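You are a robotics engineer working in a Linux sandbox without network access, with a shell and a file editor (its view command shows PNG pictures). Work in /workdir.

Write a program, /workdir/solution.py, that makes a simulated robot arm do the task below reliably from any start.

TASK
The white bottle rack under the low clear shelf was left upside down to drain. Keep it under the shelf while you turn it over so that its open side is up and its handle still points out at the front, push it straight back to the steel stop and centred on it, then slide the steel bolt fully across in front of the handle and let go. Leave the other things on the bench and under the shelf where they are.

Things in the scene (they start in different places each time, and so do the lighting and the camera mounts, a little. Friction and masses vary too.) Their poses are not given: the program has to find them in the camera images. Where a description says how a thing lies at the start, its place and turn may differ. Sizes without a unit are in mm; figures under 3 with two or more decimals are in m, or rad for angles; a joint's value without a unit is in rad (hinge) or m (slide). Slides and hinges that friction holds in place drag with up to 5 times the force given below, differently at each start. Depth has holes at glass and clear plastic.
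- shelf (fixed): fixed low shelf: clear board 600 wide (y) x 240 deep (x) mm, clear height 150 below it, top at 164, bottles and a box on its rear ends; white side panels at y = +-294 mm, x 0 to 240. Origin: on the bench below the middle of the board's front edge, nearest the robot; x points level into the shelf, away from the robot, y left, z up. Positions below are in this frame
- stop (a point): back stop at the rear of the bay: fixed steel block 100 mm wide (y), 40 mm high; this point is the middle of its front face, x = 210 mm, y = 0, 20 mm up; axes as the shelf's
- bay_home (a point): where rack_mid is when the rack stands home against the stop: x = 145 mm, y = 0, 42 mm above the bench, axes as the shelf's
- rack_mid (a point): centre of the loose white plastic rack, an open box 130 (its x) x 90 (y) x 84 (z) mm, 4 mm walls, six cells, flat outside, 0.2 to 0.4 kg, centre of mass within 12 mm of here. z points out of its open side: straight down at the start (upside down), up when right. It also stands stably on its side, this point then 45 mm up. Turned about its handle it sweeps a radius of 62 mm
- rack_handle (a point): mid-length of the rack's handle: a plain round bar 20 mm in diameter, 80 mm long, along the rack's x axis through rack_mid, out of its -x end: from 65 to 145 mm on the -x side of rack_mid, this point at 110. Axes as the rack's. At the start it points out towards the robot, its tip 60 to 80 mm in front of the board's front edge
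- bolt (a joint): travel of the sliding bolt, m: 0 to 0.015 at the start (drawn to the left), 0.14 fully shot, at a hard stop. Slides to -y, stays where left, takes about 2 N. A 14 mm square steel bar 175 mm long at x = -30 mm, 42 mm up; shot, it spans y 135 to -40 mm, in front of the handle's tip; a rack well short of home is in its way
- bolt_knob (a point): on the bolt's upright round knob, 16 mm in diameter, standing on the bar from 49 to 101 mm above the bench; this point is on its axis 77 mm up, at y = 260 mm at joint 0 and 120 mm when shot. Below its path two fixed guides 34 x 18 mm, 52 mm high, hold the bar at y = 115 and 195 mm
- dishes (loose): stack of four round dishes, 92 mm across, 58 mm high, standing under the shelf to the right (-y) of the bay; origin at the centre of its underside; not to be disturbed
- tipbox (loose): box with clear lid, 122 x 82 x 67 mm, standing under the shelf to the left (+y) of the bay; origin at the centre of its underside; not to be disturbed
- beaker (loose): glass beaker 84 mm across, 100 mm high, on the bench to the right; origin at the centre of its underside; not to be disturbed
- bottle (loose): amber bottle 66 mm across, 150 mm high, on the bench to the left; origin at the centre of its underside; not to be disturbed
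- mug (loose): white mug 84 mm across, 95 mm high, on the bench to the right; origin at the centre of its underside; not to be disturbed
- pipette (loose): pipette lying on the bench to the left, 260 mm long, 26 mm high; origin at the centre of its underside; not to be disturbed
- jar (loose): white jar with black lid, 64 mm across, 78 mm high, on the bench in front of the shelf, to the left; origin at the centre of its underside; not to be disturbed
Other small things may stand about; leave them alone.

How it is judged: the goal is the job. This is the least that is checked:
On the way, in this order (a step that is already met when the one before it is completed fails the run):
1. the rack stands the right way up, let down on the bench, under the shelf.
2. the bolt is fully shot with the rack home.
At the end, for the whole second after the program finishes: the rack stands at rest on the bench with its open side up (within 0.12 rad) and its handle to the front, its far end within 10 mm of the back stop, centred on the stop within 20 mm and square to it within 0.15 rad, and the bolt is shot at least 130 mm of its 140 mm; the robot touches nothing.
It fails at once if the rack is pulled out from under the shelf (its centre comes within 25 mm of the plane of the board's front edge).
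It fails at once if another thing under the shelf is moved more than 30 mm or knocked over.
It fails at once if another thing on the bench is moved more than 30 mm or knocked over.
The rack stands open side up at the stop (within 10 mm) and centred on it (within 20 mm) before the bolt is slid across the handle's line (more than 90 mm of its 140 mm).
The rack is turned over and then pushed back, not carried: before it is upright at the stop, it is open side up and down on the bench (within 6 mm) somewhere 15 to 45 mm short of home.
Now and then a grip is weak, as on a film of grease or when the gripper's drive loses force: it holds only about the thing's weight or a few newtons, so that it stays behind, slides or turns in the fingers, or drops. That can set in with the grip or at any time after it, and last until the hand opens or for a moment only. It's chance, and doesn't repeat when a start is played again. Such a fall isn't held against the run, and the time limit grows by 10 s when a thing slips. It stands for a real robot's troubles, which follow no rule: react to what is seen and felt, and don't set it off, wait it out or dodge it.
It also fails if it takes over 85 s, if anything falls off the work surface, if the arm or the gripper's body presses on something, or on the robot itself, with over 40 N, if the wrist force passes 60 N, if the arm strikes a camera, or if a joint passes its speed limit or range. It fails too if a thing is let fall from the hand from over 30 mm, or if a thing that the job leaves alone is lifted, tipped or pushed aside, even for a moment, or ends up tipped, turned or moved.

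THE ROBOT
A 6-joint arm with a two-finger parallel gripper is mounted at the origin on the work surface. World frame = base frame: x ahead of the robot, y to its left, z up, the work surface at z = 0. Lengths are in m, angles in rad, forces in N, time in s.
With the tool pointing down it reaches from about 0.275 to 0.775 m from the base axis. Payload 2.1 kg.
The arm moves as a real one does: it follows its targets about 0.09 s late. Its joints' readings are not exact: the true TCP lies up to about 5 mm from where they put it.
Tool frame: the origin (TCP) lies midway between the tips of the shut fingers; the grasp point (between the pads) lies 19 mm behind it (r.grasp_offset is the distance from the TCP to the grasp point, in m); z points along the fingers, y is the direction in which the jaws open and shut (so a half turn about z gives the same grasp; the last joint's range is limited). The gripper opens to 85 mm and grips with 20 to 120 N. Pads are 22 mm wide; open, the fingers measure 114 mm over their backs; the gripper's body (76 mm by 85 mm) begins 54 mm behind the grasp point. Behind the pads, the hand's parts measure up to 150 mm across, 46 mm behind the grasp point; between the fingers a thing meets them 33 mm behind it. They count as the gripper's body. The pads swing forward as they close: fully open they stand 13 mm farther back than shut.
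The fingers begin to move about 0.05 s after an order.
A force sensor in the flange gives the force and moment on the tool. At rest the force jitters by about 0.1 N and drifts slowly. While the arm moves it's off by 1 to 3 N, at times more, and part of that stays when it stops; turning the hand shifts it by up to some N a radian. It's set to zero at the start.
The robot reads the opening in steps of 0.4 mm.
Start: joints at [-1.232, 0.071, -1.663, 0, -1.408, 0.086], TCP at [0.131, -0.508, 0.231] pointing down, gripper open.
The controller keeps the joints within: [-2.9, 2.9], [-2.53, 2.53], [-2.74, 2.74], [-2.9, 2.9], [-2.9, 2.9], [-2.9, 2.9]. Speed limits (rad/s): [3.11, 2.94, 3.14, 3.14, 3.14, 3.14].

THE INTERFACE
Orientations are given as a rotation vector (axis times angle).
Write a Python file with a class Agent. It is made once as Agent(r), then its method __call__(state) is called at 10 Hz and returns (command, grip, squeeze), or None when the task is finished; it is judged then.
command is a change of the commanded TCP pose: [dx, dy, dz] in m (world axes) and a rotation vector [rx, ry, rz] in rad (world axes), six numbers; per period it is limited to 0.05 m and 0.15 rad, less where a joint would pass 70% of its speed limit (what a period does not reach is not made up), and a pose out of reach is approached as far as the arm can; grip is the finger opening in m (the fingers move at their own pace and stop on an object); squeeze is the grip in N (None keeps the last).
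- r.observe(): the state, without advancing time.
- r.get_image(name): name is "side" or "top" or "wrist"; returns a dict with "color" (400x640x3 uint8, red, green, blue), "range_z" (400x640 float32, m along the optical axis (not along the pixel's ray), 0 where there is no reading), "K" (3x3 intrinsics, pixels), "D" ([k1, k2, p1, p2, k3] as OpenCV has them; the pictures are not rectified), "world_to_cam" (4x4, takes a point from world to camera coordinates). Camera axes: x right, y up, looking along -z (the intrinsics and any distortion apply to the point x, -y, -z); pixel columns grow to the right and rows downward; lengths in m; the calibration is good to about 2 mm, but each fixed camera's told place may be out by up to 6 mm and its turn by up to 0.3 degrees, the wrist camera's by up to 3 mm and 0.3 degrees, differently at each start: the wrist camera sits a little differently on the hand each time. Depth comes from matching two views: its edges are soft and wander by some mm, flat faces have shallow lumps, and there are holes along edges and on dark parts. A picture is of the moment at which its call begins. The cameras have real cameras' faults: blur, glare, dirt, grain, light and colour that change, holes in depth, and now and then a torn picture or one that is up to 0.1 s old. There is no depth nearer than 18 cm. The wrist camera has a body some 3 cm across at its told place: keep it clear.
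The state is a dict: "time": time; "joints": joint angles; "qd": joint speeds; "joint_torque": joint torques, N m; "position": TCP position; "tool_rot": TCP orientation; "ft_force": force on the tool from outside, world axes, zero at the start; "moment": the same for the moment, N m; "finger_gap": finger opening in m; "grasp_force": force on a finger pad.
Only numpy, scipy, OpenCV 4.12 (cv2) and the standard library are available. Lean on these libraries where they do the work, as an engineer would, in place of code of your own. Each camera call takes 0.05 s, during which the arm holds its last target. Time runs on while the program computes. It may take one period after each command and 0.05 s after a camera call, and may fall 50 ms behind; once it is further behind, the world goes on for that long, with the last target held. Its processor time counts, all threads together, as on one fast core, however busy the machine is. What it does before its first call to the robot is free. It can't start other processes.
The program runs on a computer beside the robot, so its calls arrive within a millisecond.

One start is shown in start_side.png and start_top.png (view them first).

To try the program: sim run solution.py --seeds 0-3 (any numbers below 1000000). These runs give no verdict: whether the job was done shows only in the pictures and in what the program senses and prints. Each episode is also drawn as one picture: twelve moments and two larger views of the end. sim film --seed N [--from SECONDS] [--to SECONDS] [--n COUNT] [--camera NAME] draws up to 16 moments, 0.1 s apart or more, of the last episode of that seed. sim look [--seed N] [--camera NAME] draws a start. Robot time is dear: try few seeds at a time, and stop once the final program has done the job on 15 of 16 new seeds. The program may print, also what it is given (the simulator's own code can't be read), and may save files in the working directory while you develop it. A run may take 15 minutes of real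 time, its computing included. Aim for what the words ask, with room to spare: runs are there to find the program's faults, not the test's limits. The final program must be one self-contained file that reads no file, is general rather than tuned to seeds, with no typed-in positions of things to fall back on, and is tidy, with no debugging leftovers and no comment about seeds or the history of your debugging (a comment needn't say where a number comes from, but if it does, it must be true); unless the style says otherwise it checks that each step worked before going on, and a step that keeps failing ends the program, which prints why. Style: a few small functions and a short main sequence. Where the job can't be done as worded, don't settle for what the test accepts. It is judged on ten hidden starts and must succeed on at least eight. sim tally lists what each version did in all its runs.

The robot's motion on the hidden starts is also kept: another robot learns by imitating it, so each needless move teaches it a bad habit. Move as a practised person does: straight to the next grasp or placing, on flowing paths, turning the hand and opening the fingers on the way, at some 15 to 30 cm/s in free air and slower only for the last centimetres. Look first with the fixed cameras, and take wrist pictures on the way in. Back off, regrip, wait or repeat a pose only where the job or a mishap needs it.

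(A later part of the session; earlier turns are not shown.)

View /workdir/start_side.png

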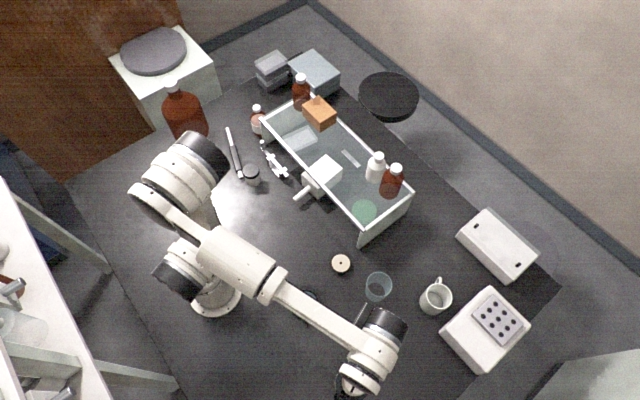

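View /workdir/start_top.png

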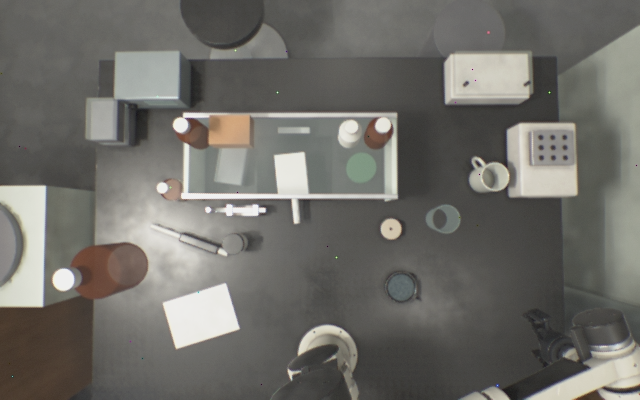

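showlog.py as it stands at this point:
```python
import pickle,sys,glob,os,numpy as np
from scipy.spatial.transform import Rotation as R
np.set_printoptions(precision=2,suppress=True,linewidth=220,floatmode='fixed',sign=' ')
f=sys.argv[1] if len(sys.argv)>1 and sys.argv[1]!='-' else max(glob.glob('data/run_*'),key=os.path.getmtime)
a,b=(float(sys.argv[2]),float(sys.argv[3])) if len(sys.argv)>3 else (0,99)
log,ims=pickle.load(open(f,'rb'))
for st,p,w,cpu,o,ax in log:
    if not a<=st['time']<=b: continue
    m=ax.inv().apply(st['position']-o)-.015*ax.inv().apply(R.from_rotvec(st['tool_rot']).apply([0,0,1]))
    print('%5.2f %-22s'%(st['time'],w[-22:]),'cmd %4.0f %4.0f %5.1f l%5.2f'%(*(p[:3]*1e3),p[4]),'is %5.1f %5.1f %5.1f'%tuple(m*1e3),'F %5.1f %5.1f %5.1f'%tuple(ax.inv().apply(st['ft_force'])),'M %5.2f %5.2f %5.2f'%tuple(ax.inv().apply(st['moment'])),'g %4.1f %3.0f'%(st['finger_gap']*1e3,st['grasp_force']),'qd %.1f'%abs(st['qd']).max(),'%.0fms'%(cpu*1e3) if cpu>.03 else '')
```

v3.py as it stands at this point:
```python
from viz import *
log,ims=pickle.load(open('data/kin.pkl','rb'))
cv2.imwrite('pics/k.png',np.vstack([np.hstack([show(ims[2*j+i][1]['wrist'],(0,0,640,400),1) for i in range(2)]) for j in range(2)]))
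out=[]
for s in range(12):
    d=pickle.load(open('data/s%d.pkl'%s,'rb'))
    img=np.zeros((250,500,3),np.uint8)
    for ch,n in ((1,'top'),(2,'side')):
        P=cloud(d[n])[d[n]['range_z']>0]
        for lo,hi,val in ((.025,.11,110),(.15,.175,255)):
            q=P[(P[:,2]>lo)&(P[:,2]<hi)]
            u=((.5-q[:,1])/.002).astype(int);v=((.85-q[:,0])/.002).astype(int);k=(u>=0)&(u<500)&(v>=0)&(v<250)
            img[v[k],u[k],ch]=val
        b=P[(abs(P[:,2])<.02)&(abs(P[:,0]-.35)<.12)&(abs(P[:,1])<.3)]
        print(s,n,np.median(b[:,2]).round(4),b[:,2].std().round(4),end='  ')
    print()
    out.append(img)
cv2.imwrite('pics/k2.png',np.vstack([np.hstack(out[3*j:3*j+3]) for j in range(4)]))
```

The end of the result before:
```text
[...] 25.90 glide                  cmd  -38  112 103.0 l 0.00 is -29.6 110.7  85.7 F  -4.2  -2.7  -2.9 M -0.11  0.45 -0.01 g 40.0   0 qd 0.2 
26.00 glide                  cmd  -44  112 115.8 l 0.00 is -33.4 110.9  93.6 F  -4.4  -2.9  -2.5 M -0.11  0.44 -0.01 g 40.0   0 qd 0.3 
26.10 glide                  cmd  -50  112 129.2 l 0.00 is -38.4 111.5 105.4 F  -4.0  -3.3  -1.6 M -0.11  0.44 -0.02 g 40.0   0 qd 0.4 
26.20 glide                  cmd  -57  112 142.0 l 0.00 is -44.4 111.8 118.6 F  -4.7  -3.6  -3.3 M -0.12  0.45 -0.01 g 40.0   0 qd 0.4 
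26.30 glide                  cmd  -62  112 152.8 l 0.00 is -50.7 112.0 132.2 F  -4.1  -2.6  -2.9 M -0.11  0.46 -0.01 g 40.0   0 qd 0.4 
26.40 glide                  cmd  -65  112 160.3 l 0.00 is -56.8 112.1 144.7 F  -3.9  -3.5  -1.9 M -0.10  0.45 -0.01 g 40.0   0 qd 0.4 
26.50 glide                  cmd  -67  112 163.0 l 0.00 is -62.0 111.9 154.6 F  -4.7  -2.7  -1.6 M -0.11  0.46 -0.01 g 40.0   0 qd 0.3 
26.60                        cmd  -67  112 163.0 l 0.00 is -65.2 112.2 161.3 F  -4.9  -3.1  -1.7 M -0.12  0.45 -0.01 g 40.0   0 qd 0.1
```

View /workdir/pics/film_21_0.png

```bash
cd /workdir; python3 showlog.py - 10.7 15.7; cat > ims.py <<'E'
import pickle,sys,glob,os,numpy as np,cv2
f=sys.argv[1] if len(sys.argv)>1 else max(glob.glob('data/run_*'),key=os.path.getmtime)
log,ims=pickle.load(open(f,'rb'))
o=[]
for n,st,im,_,_ in ims:
    a=im['color'][...,::-1].copy()
    if n=='top': a=cv2.resize(a[90:250,190:446],(640,400),interpolation=cv2.INTER_CUBIC)
    if n=='side': a=cv2.resize(a[110:270,200:456],(640,400),interpolation=cv2.INTER_CUBIC)
    cv2.putText(a,'%s %.1f'%(n,st['time']),(4,20),0,.7,(0,0,255),2);o.append(a)
while len(o)%3:o.append(o[0]*0)
cv2.imwrite('pics/k.png',np.vstack([np.hstack(o[i:i+3]) for i in range(0,len(o),3)]))
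E
python3 ims.py
```

View /workdir/pics/k.png

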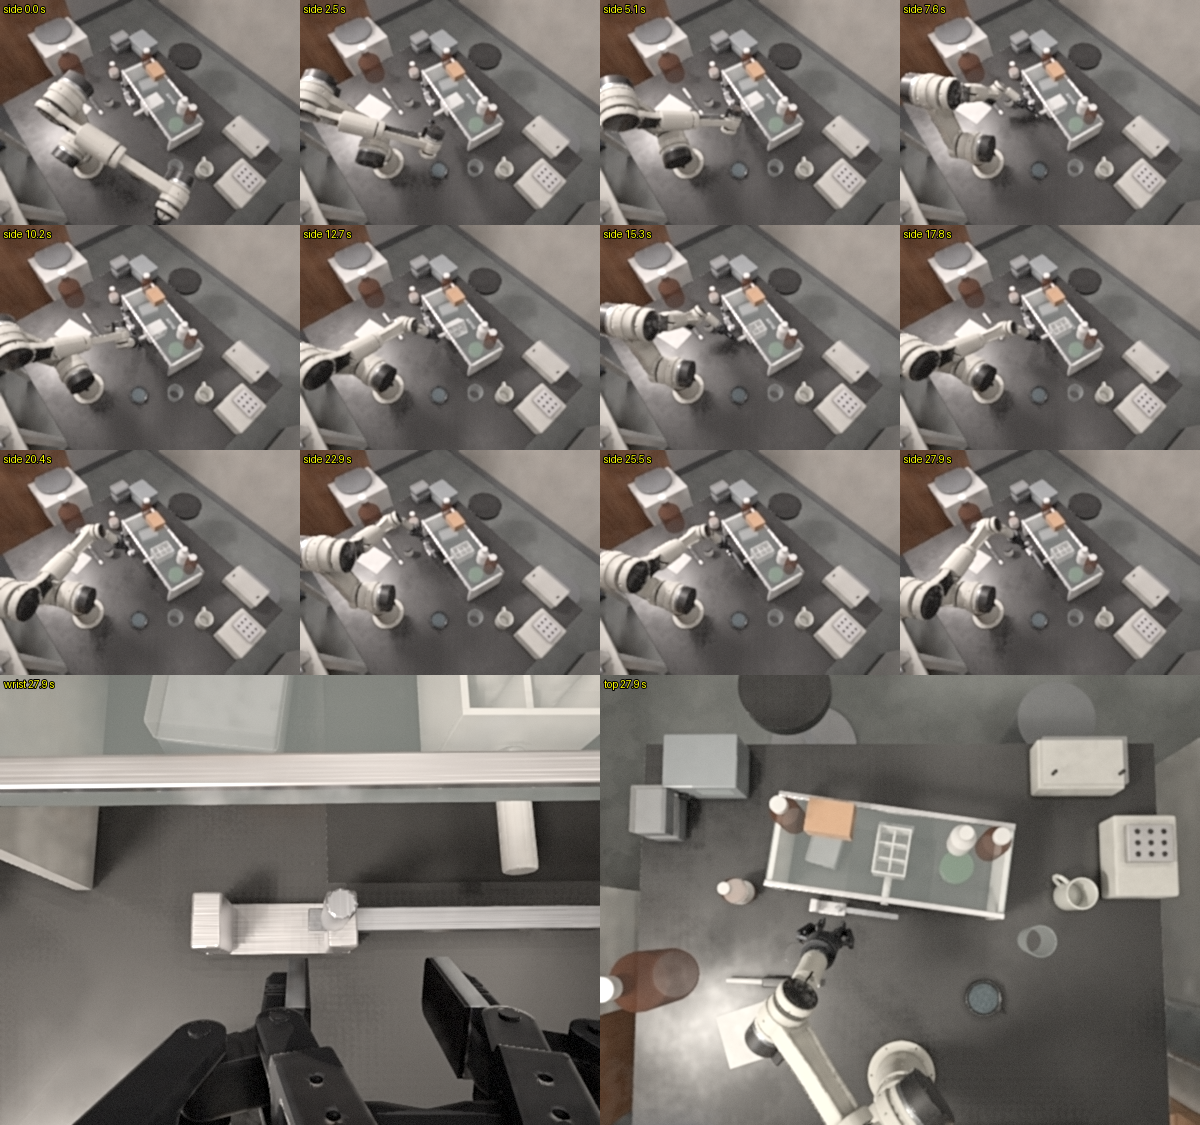

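```text
10.75 glide                  cmd  -36    0  45.0 l-0.79 is -36.4  -2.3  43.8 F  -4.7  -2.1   0.2 M -0.44  0.39  0.08 g 40.0   0 qd 0.4 
10.85 close_on/hold/glide    cmd  -36    0  45.0 l-0.79 is -36.5  -2.2  43.5 F  -4.5  -1.9  -0.1 M -0.44  0.37  0.08 g 40.0   0 qd 0.1 
10.95 close_on/hold/glide    cmd  -36    0  45.0 l-0.79 is -36.2  -1.1  44.6 F  -3.9  -1.6  -0.0 M -0.44  0.36  0.08 g 34.0   0 qd 0.0 
11.05 carry/hold/glide       cmd  -36    0  45.0 l-0.79 is -35.9  -0.3  45.4 F  -4.0  -1.6  -0.8 M -0.50  0.47 -0.01 g 19.5  14 qd 0.0 
11.15 carry/glide            cmd  -36    0  46.3 l-0.78 is -35.8  -0.1  45.6 F  -5.0  -3.1  -1.8 M -0.76  0.71 -0.13 g 16.6 107 qd 0.0 
11.25 carry/glide            cmd  -36    0  49.8 l-0.76 is -35.8   0.0  45.8 F  -5.2  -2.7  -2.3 M -0.78  0.76 -0.03 g 16.6 108 qd 0.1 
11.35 carry/glide            cmd  -36    0  54.8 l-0.72 is -35.7  -0.4  46.9 F  -3.5  -1.3  -2.5 M -0.55  0.48  0.08 g 16.6 108 qd 0.3 
11.45 carry/glide            cmd  -36    0  60.5 l-0.68 is -36.3  -0.5  50.0 F  -4.3  -2.1  -4.8 M -0.89  1.12  0.06 g 16.6 108 qd 0.5 
11.55 carry/glide            cmd  -36    0  66.2 l-0.63 is -36.4  -0.4  55.0 F  -4.2  -1.6  -4.3 M -0.88  1.15  0.07 g 16.6 108 qd 0.7 
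11.65 carry/glide            cmd  -36    0  71.2 l-0.58 is -36.3  -0.4  61.0 F  -4.1  -1.8  -3.5 M -0.83  1.13  0.06 g 16.6 108 qd 0.9 
11.75 carry/glide            cmd  -36    0  74.7 l-0.53 is -36.3  -0.2  67.0 F  -4.0  -2.8  -4.1 M -0.79  1.13  0.06 g 16.6 108 qd 1.1 
11.85 carry/glide            cmd  -36    0  76.0 l-0.47 is -36.3  -0.1  72.0 F  -4.5  -2.5  -4.0 M -0.74  1.12  0.04 g 16.6 108 qd 1.2 
11.95 carry/glide            cmd  -36    0  76.0 l-0.41 is -36.2   0.1  75.5 F  -3.3  -2.2  -4.8 M -0.67  1.12  0.05 g 16.6 108 qd 1.3 
12.05 carry/glide            cmd  -36    0  76.0 l-0.34 is -36.4  -0.3  76.5 F  -4.5  -2.2  -5.3 M -0.65  1.15  0.03 g 16.6 108 qd 1.6 
12.15 carry/glide            cmd  -36    0  76.0 l-0.27 is -36.9  -0.6  76.2 F  -3.6  -2.3  -5.2 M -0.58  1.18  0.02 g 16.6 108 qd 1.9 
12.25 carry/glide            cmd  -36    0  76.0 l-0.21 is -37.1   0.1  76.2 F  -4.4  -1.5  -5.0 M -0.48  1.18  0.05 g 16.6 108 qd 1.9 
12.35 carry/glide            cmd  -36    0  76.0 l-0.14 is -37.2   0.6  76.3 F  -4.0  -1.9  -5.3 M -0.41  1.17  0.05 g 16.6 108 qd 1.7 
12.45 carry/glide            cmd  -36    0  76.0 l-0.08 is -36.6   0.9  77.0 F  -4.8  -2.5  -5.0 M -0.36  1.16  0.02 g 16.6 108 qd 1.6 
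12.55 carry/glide            cmd  -36    0  76.0 l-0.02 is -36.4   0.9  77.2 F  -4.1  -2.2  -4.8 M -0.27  1.14  0.02 g 16.6 108 qd 1.4 
12.65 carry/glide            cmd  -36    0  76.0 l 0.05 is -37.1   0.4  76.3 F  -4.3  -2.7  -5.7 M -0.24  1.24 -0.01 g 16.6 108 qd 1.2 
12.75 carry/glide            cmd  -36    0  76.0 l 0.13 is -37.0   0.3  76.2 F  -4.8  -3.2  -5.3 M -0.14  1.22 -0.01 g 16.6 108 qd 1.1 
12.85 carry/glide            cmd  -36    0  76.0 l 0.20 is -36.9   0.3  76.4 F  -4.7  -3.3  -5.8 M -0.07  1.21 -0.03 g 16.6 108 qd 1.0 
12.95 carry/glide            cmd  -36    0  76.0 l 0.29 is -36.8   0.2  76.4 F  -4.4  -3.9  -5.9 M  0.01  1.22 -0.04 g 16.6 108 qd 0.8 
13.05 carry/glide            cmd  -36    0  76.0 l 0.38 is -36.8   0.2  76.5 F  -4.1  -3.9  -6.1 M  0.10  1.22 -0.06 g 16.6 108 qd 0.7 
13.15 carry/glide            cmd  -36    0  76.0 l 0.45 is -36.7   0.3  76.5 F  -3.6  -4.1  -6.5 M  0.20  1.22 -0.07 g 16.6 108 qd 0.7 
13.25 carry/glide            cmd  -36    0  75.5 l 0.51 is -36.7   0.7  76.2 F  -4.4  -4.0  -6.6 M  0.31  1.25 -0.07 g 16.6 108 qd 0.6 
13.35 carry/glide            cmd  -36    0  73.0 l 0.56 is -36.9   0.9  75.5 F  -4.0  -4.2  -6.2 M  0.39  1.24 -0.09 g 16.6 108 qd 0.5 
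13.45 carry/glide            cmd  -36    0  68.9 l 0.62 is -36.7   0.8  74.9 F  -4.8  -4.1  -5.6 M  0.43  1.21 -0.11 g 16.6 108 qd 0.5 
13.55 carry/glide            cmd  -36    0  63.9 l 0.67 is -36.4   0.9  72.8 F  -4.4  -4.4  -6.3 M  0.49  1.20 -0.12 g 16.6 108 qd 0.5 
13.65 carry/glide            cmd  -36    0  58.5 l 0.71 is -36.3   0.8  68.7 F  -4.7  -4.9  -6.8 M  0.55  1.22 -0.13 g 16.6 108 qd 0.6 
13.75 carry/glide            cmd  -36    0  53.4 l 0.75 is -36.4   0.8  63.4 F  -4.4  -4.8  -6.3 M  0.61  1.21 -0.13 g 16.6 108 qd 0.5 
13.85 carry/glide            cmd  -36    0  49.2 l 0.77 is -36.5   0.7  57.9 F  -4.7  -5.1  -6.1 M  0.65  1.22 -0.14 g 16.6 108 qd 0.5 
13.95 carry/glide            cmd  -36    0  46.5 l 0.78 is -36.6   0.6  52.7 F  -5.3  -5.4  -6.4 M  0.69  1.25 -0.15 g 16.6 108 qd 0.4 
14.05 carry/glide            cmd  -36    0  46.0 l 0.79 is -36.6   0.5  48.6 F  -4.8  -4.9  -6.8 M  0.73  1.25 -0.16 g 16.6 108 qd 0.2 
14.15 carry/press            cmd  -36    0  45.0 l 0.79 is -36.5   0.2  46.3 F  -4.6  -4.8  -6.8 M  0.74  1.26 -0.16 g 16.6 108 qd 0.1 
14.25 carry/press            cmd  -36    0  44.0 l 0.79 is -36.2   0.2  46.1 F  -4.4  -5.5  -6.2 M  0.72  1.22 -0.16 g 16.6 108 qd 0.0 
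14.35 carry/press            cmd  -36    0  43.0 l 0.79 is -35.9   0.3  46.0 F  -4.3  -5.6  -6.2 M  0.71  1.20 -0.15 g 16.6 108 qd 0.0 
14.45 carry/press            cmd  -36    0  42.0 l 0.79 is -35.9   0.2  44.9 F  -4.9  -6.0  -5.7 M  0.60  1.07 -0.29 g 16.6 108 qd 0.0 
14.55 ase/release/hold/glide cmd  -36    0  42.0 l 0.79 is -35.9  -0.2  43.8 F  -9.8  -5.6   2.2 M -0.19  0.76 -0.78 g 16.6 108 qd 0.0 
14.65 ase/release/hold/glide cmd  -36    0  42.0 l 0.79 is -35.7  -0.1  43.1 F  -4.4  -5.9  -3.0 M  0.30  0.48 -0.17 g 22.7   0 qd 0.0 
14.75 glide                  cmd  -38    0  42.4 l 0.77 is -35.7   0.0  42.6 F  -4.5  -5.6  -2.9 M  0.31  0.49 -0.17 g 37.5   0 qd 0.0 
15.00 glide                  cmd  -43    0  43.6 l 0.74 is -36.1   0.2  42.2 F  -4.4  -5.5  -3.4 M  0.32  0.48 -0.15 g 40.0   0 qd 0.1 
15.10 glide                  cmd  -50    0  45.3 l 0.69 is -39.0  -0.2  41.8 F  -4.1  -4.7  -2.9 M  0.31  0.48 -0.15 g 40.0   0 qd 0.3 
15.20 glide                  cmd  -58    0  47.2 l 0.63 is -44.3  -0.5  43.0 F  -4.0  -5.6  -3.2 M  0.29  0.45 -0.14 g 40.0   0 qd 0.5 
15.30 glide                  cmd  -66    0  49.1 l 0.56 is -51.1  -0.2  45.1 F  -4.2  -5.1  -3.4 M  0.27  0.45 -0.13 g 40.0   0 qd 0.6 
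15.40 glide                  cmd  -73    0  50.7 l 0.49 is -58.8  -0.1  47.4 F  -4.2  -4.8  -2.6 M  0.24  0.45 -0.13 g 40.0   0 qd 0.7 
15.50 glide                  cmd  -78    0  51.9 l 0.41 is -66.4   0.1  49.6 F  -4.0  -4.8  -2.4 M  0.20  0.42 -0.10 g 40.0   0 qd 0.7 
15.60 glide                  cmd  -79    0  52.3 l 0.35 is -72.7   0.3  51.5 F  -3.9  -4.7  -2.2 M  0.17  0.42 -0.09 g 40.0   0 qd 0.7 
15.70 glide                  cmd  -81    0  52.6 l 0.28 is -76.9   0.4  53.0 F  -4.5  -3.8  -2.0 M  0.13  0.40 -0.07 g 40.0   0 qd 0.6
```

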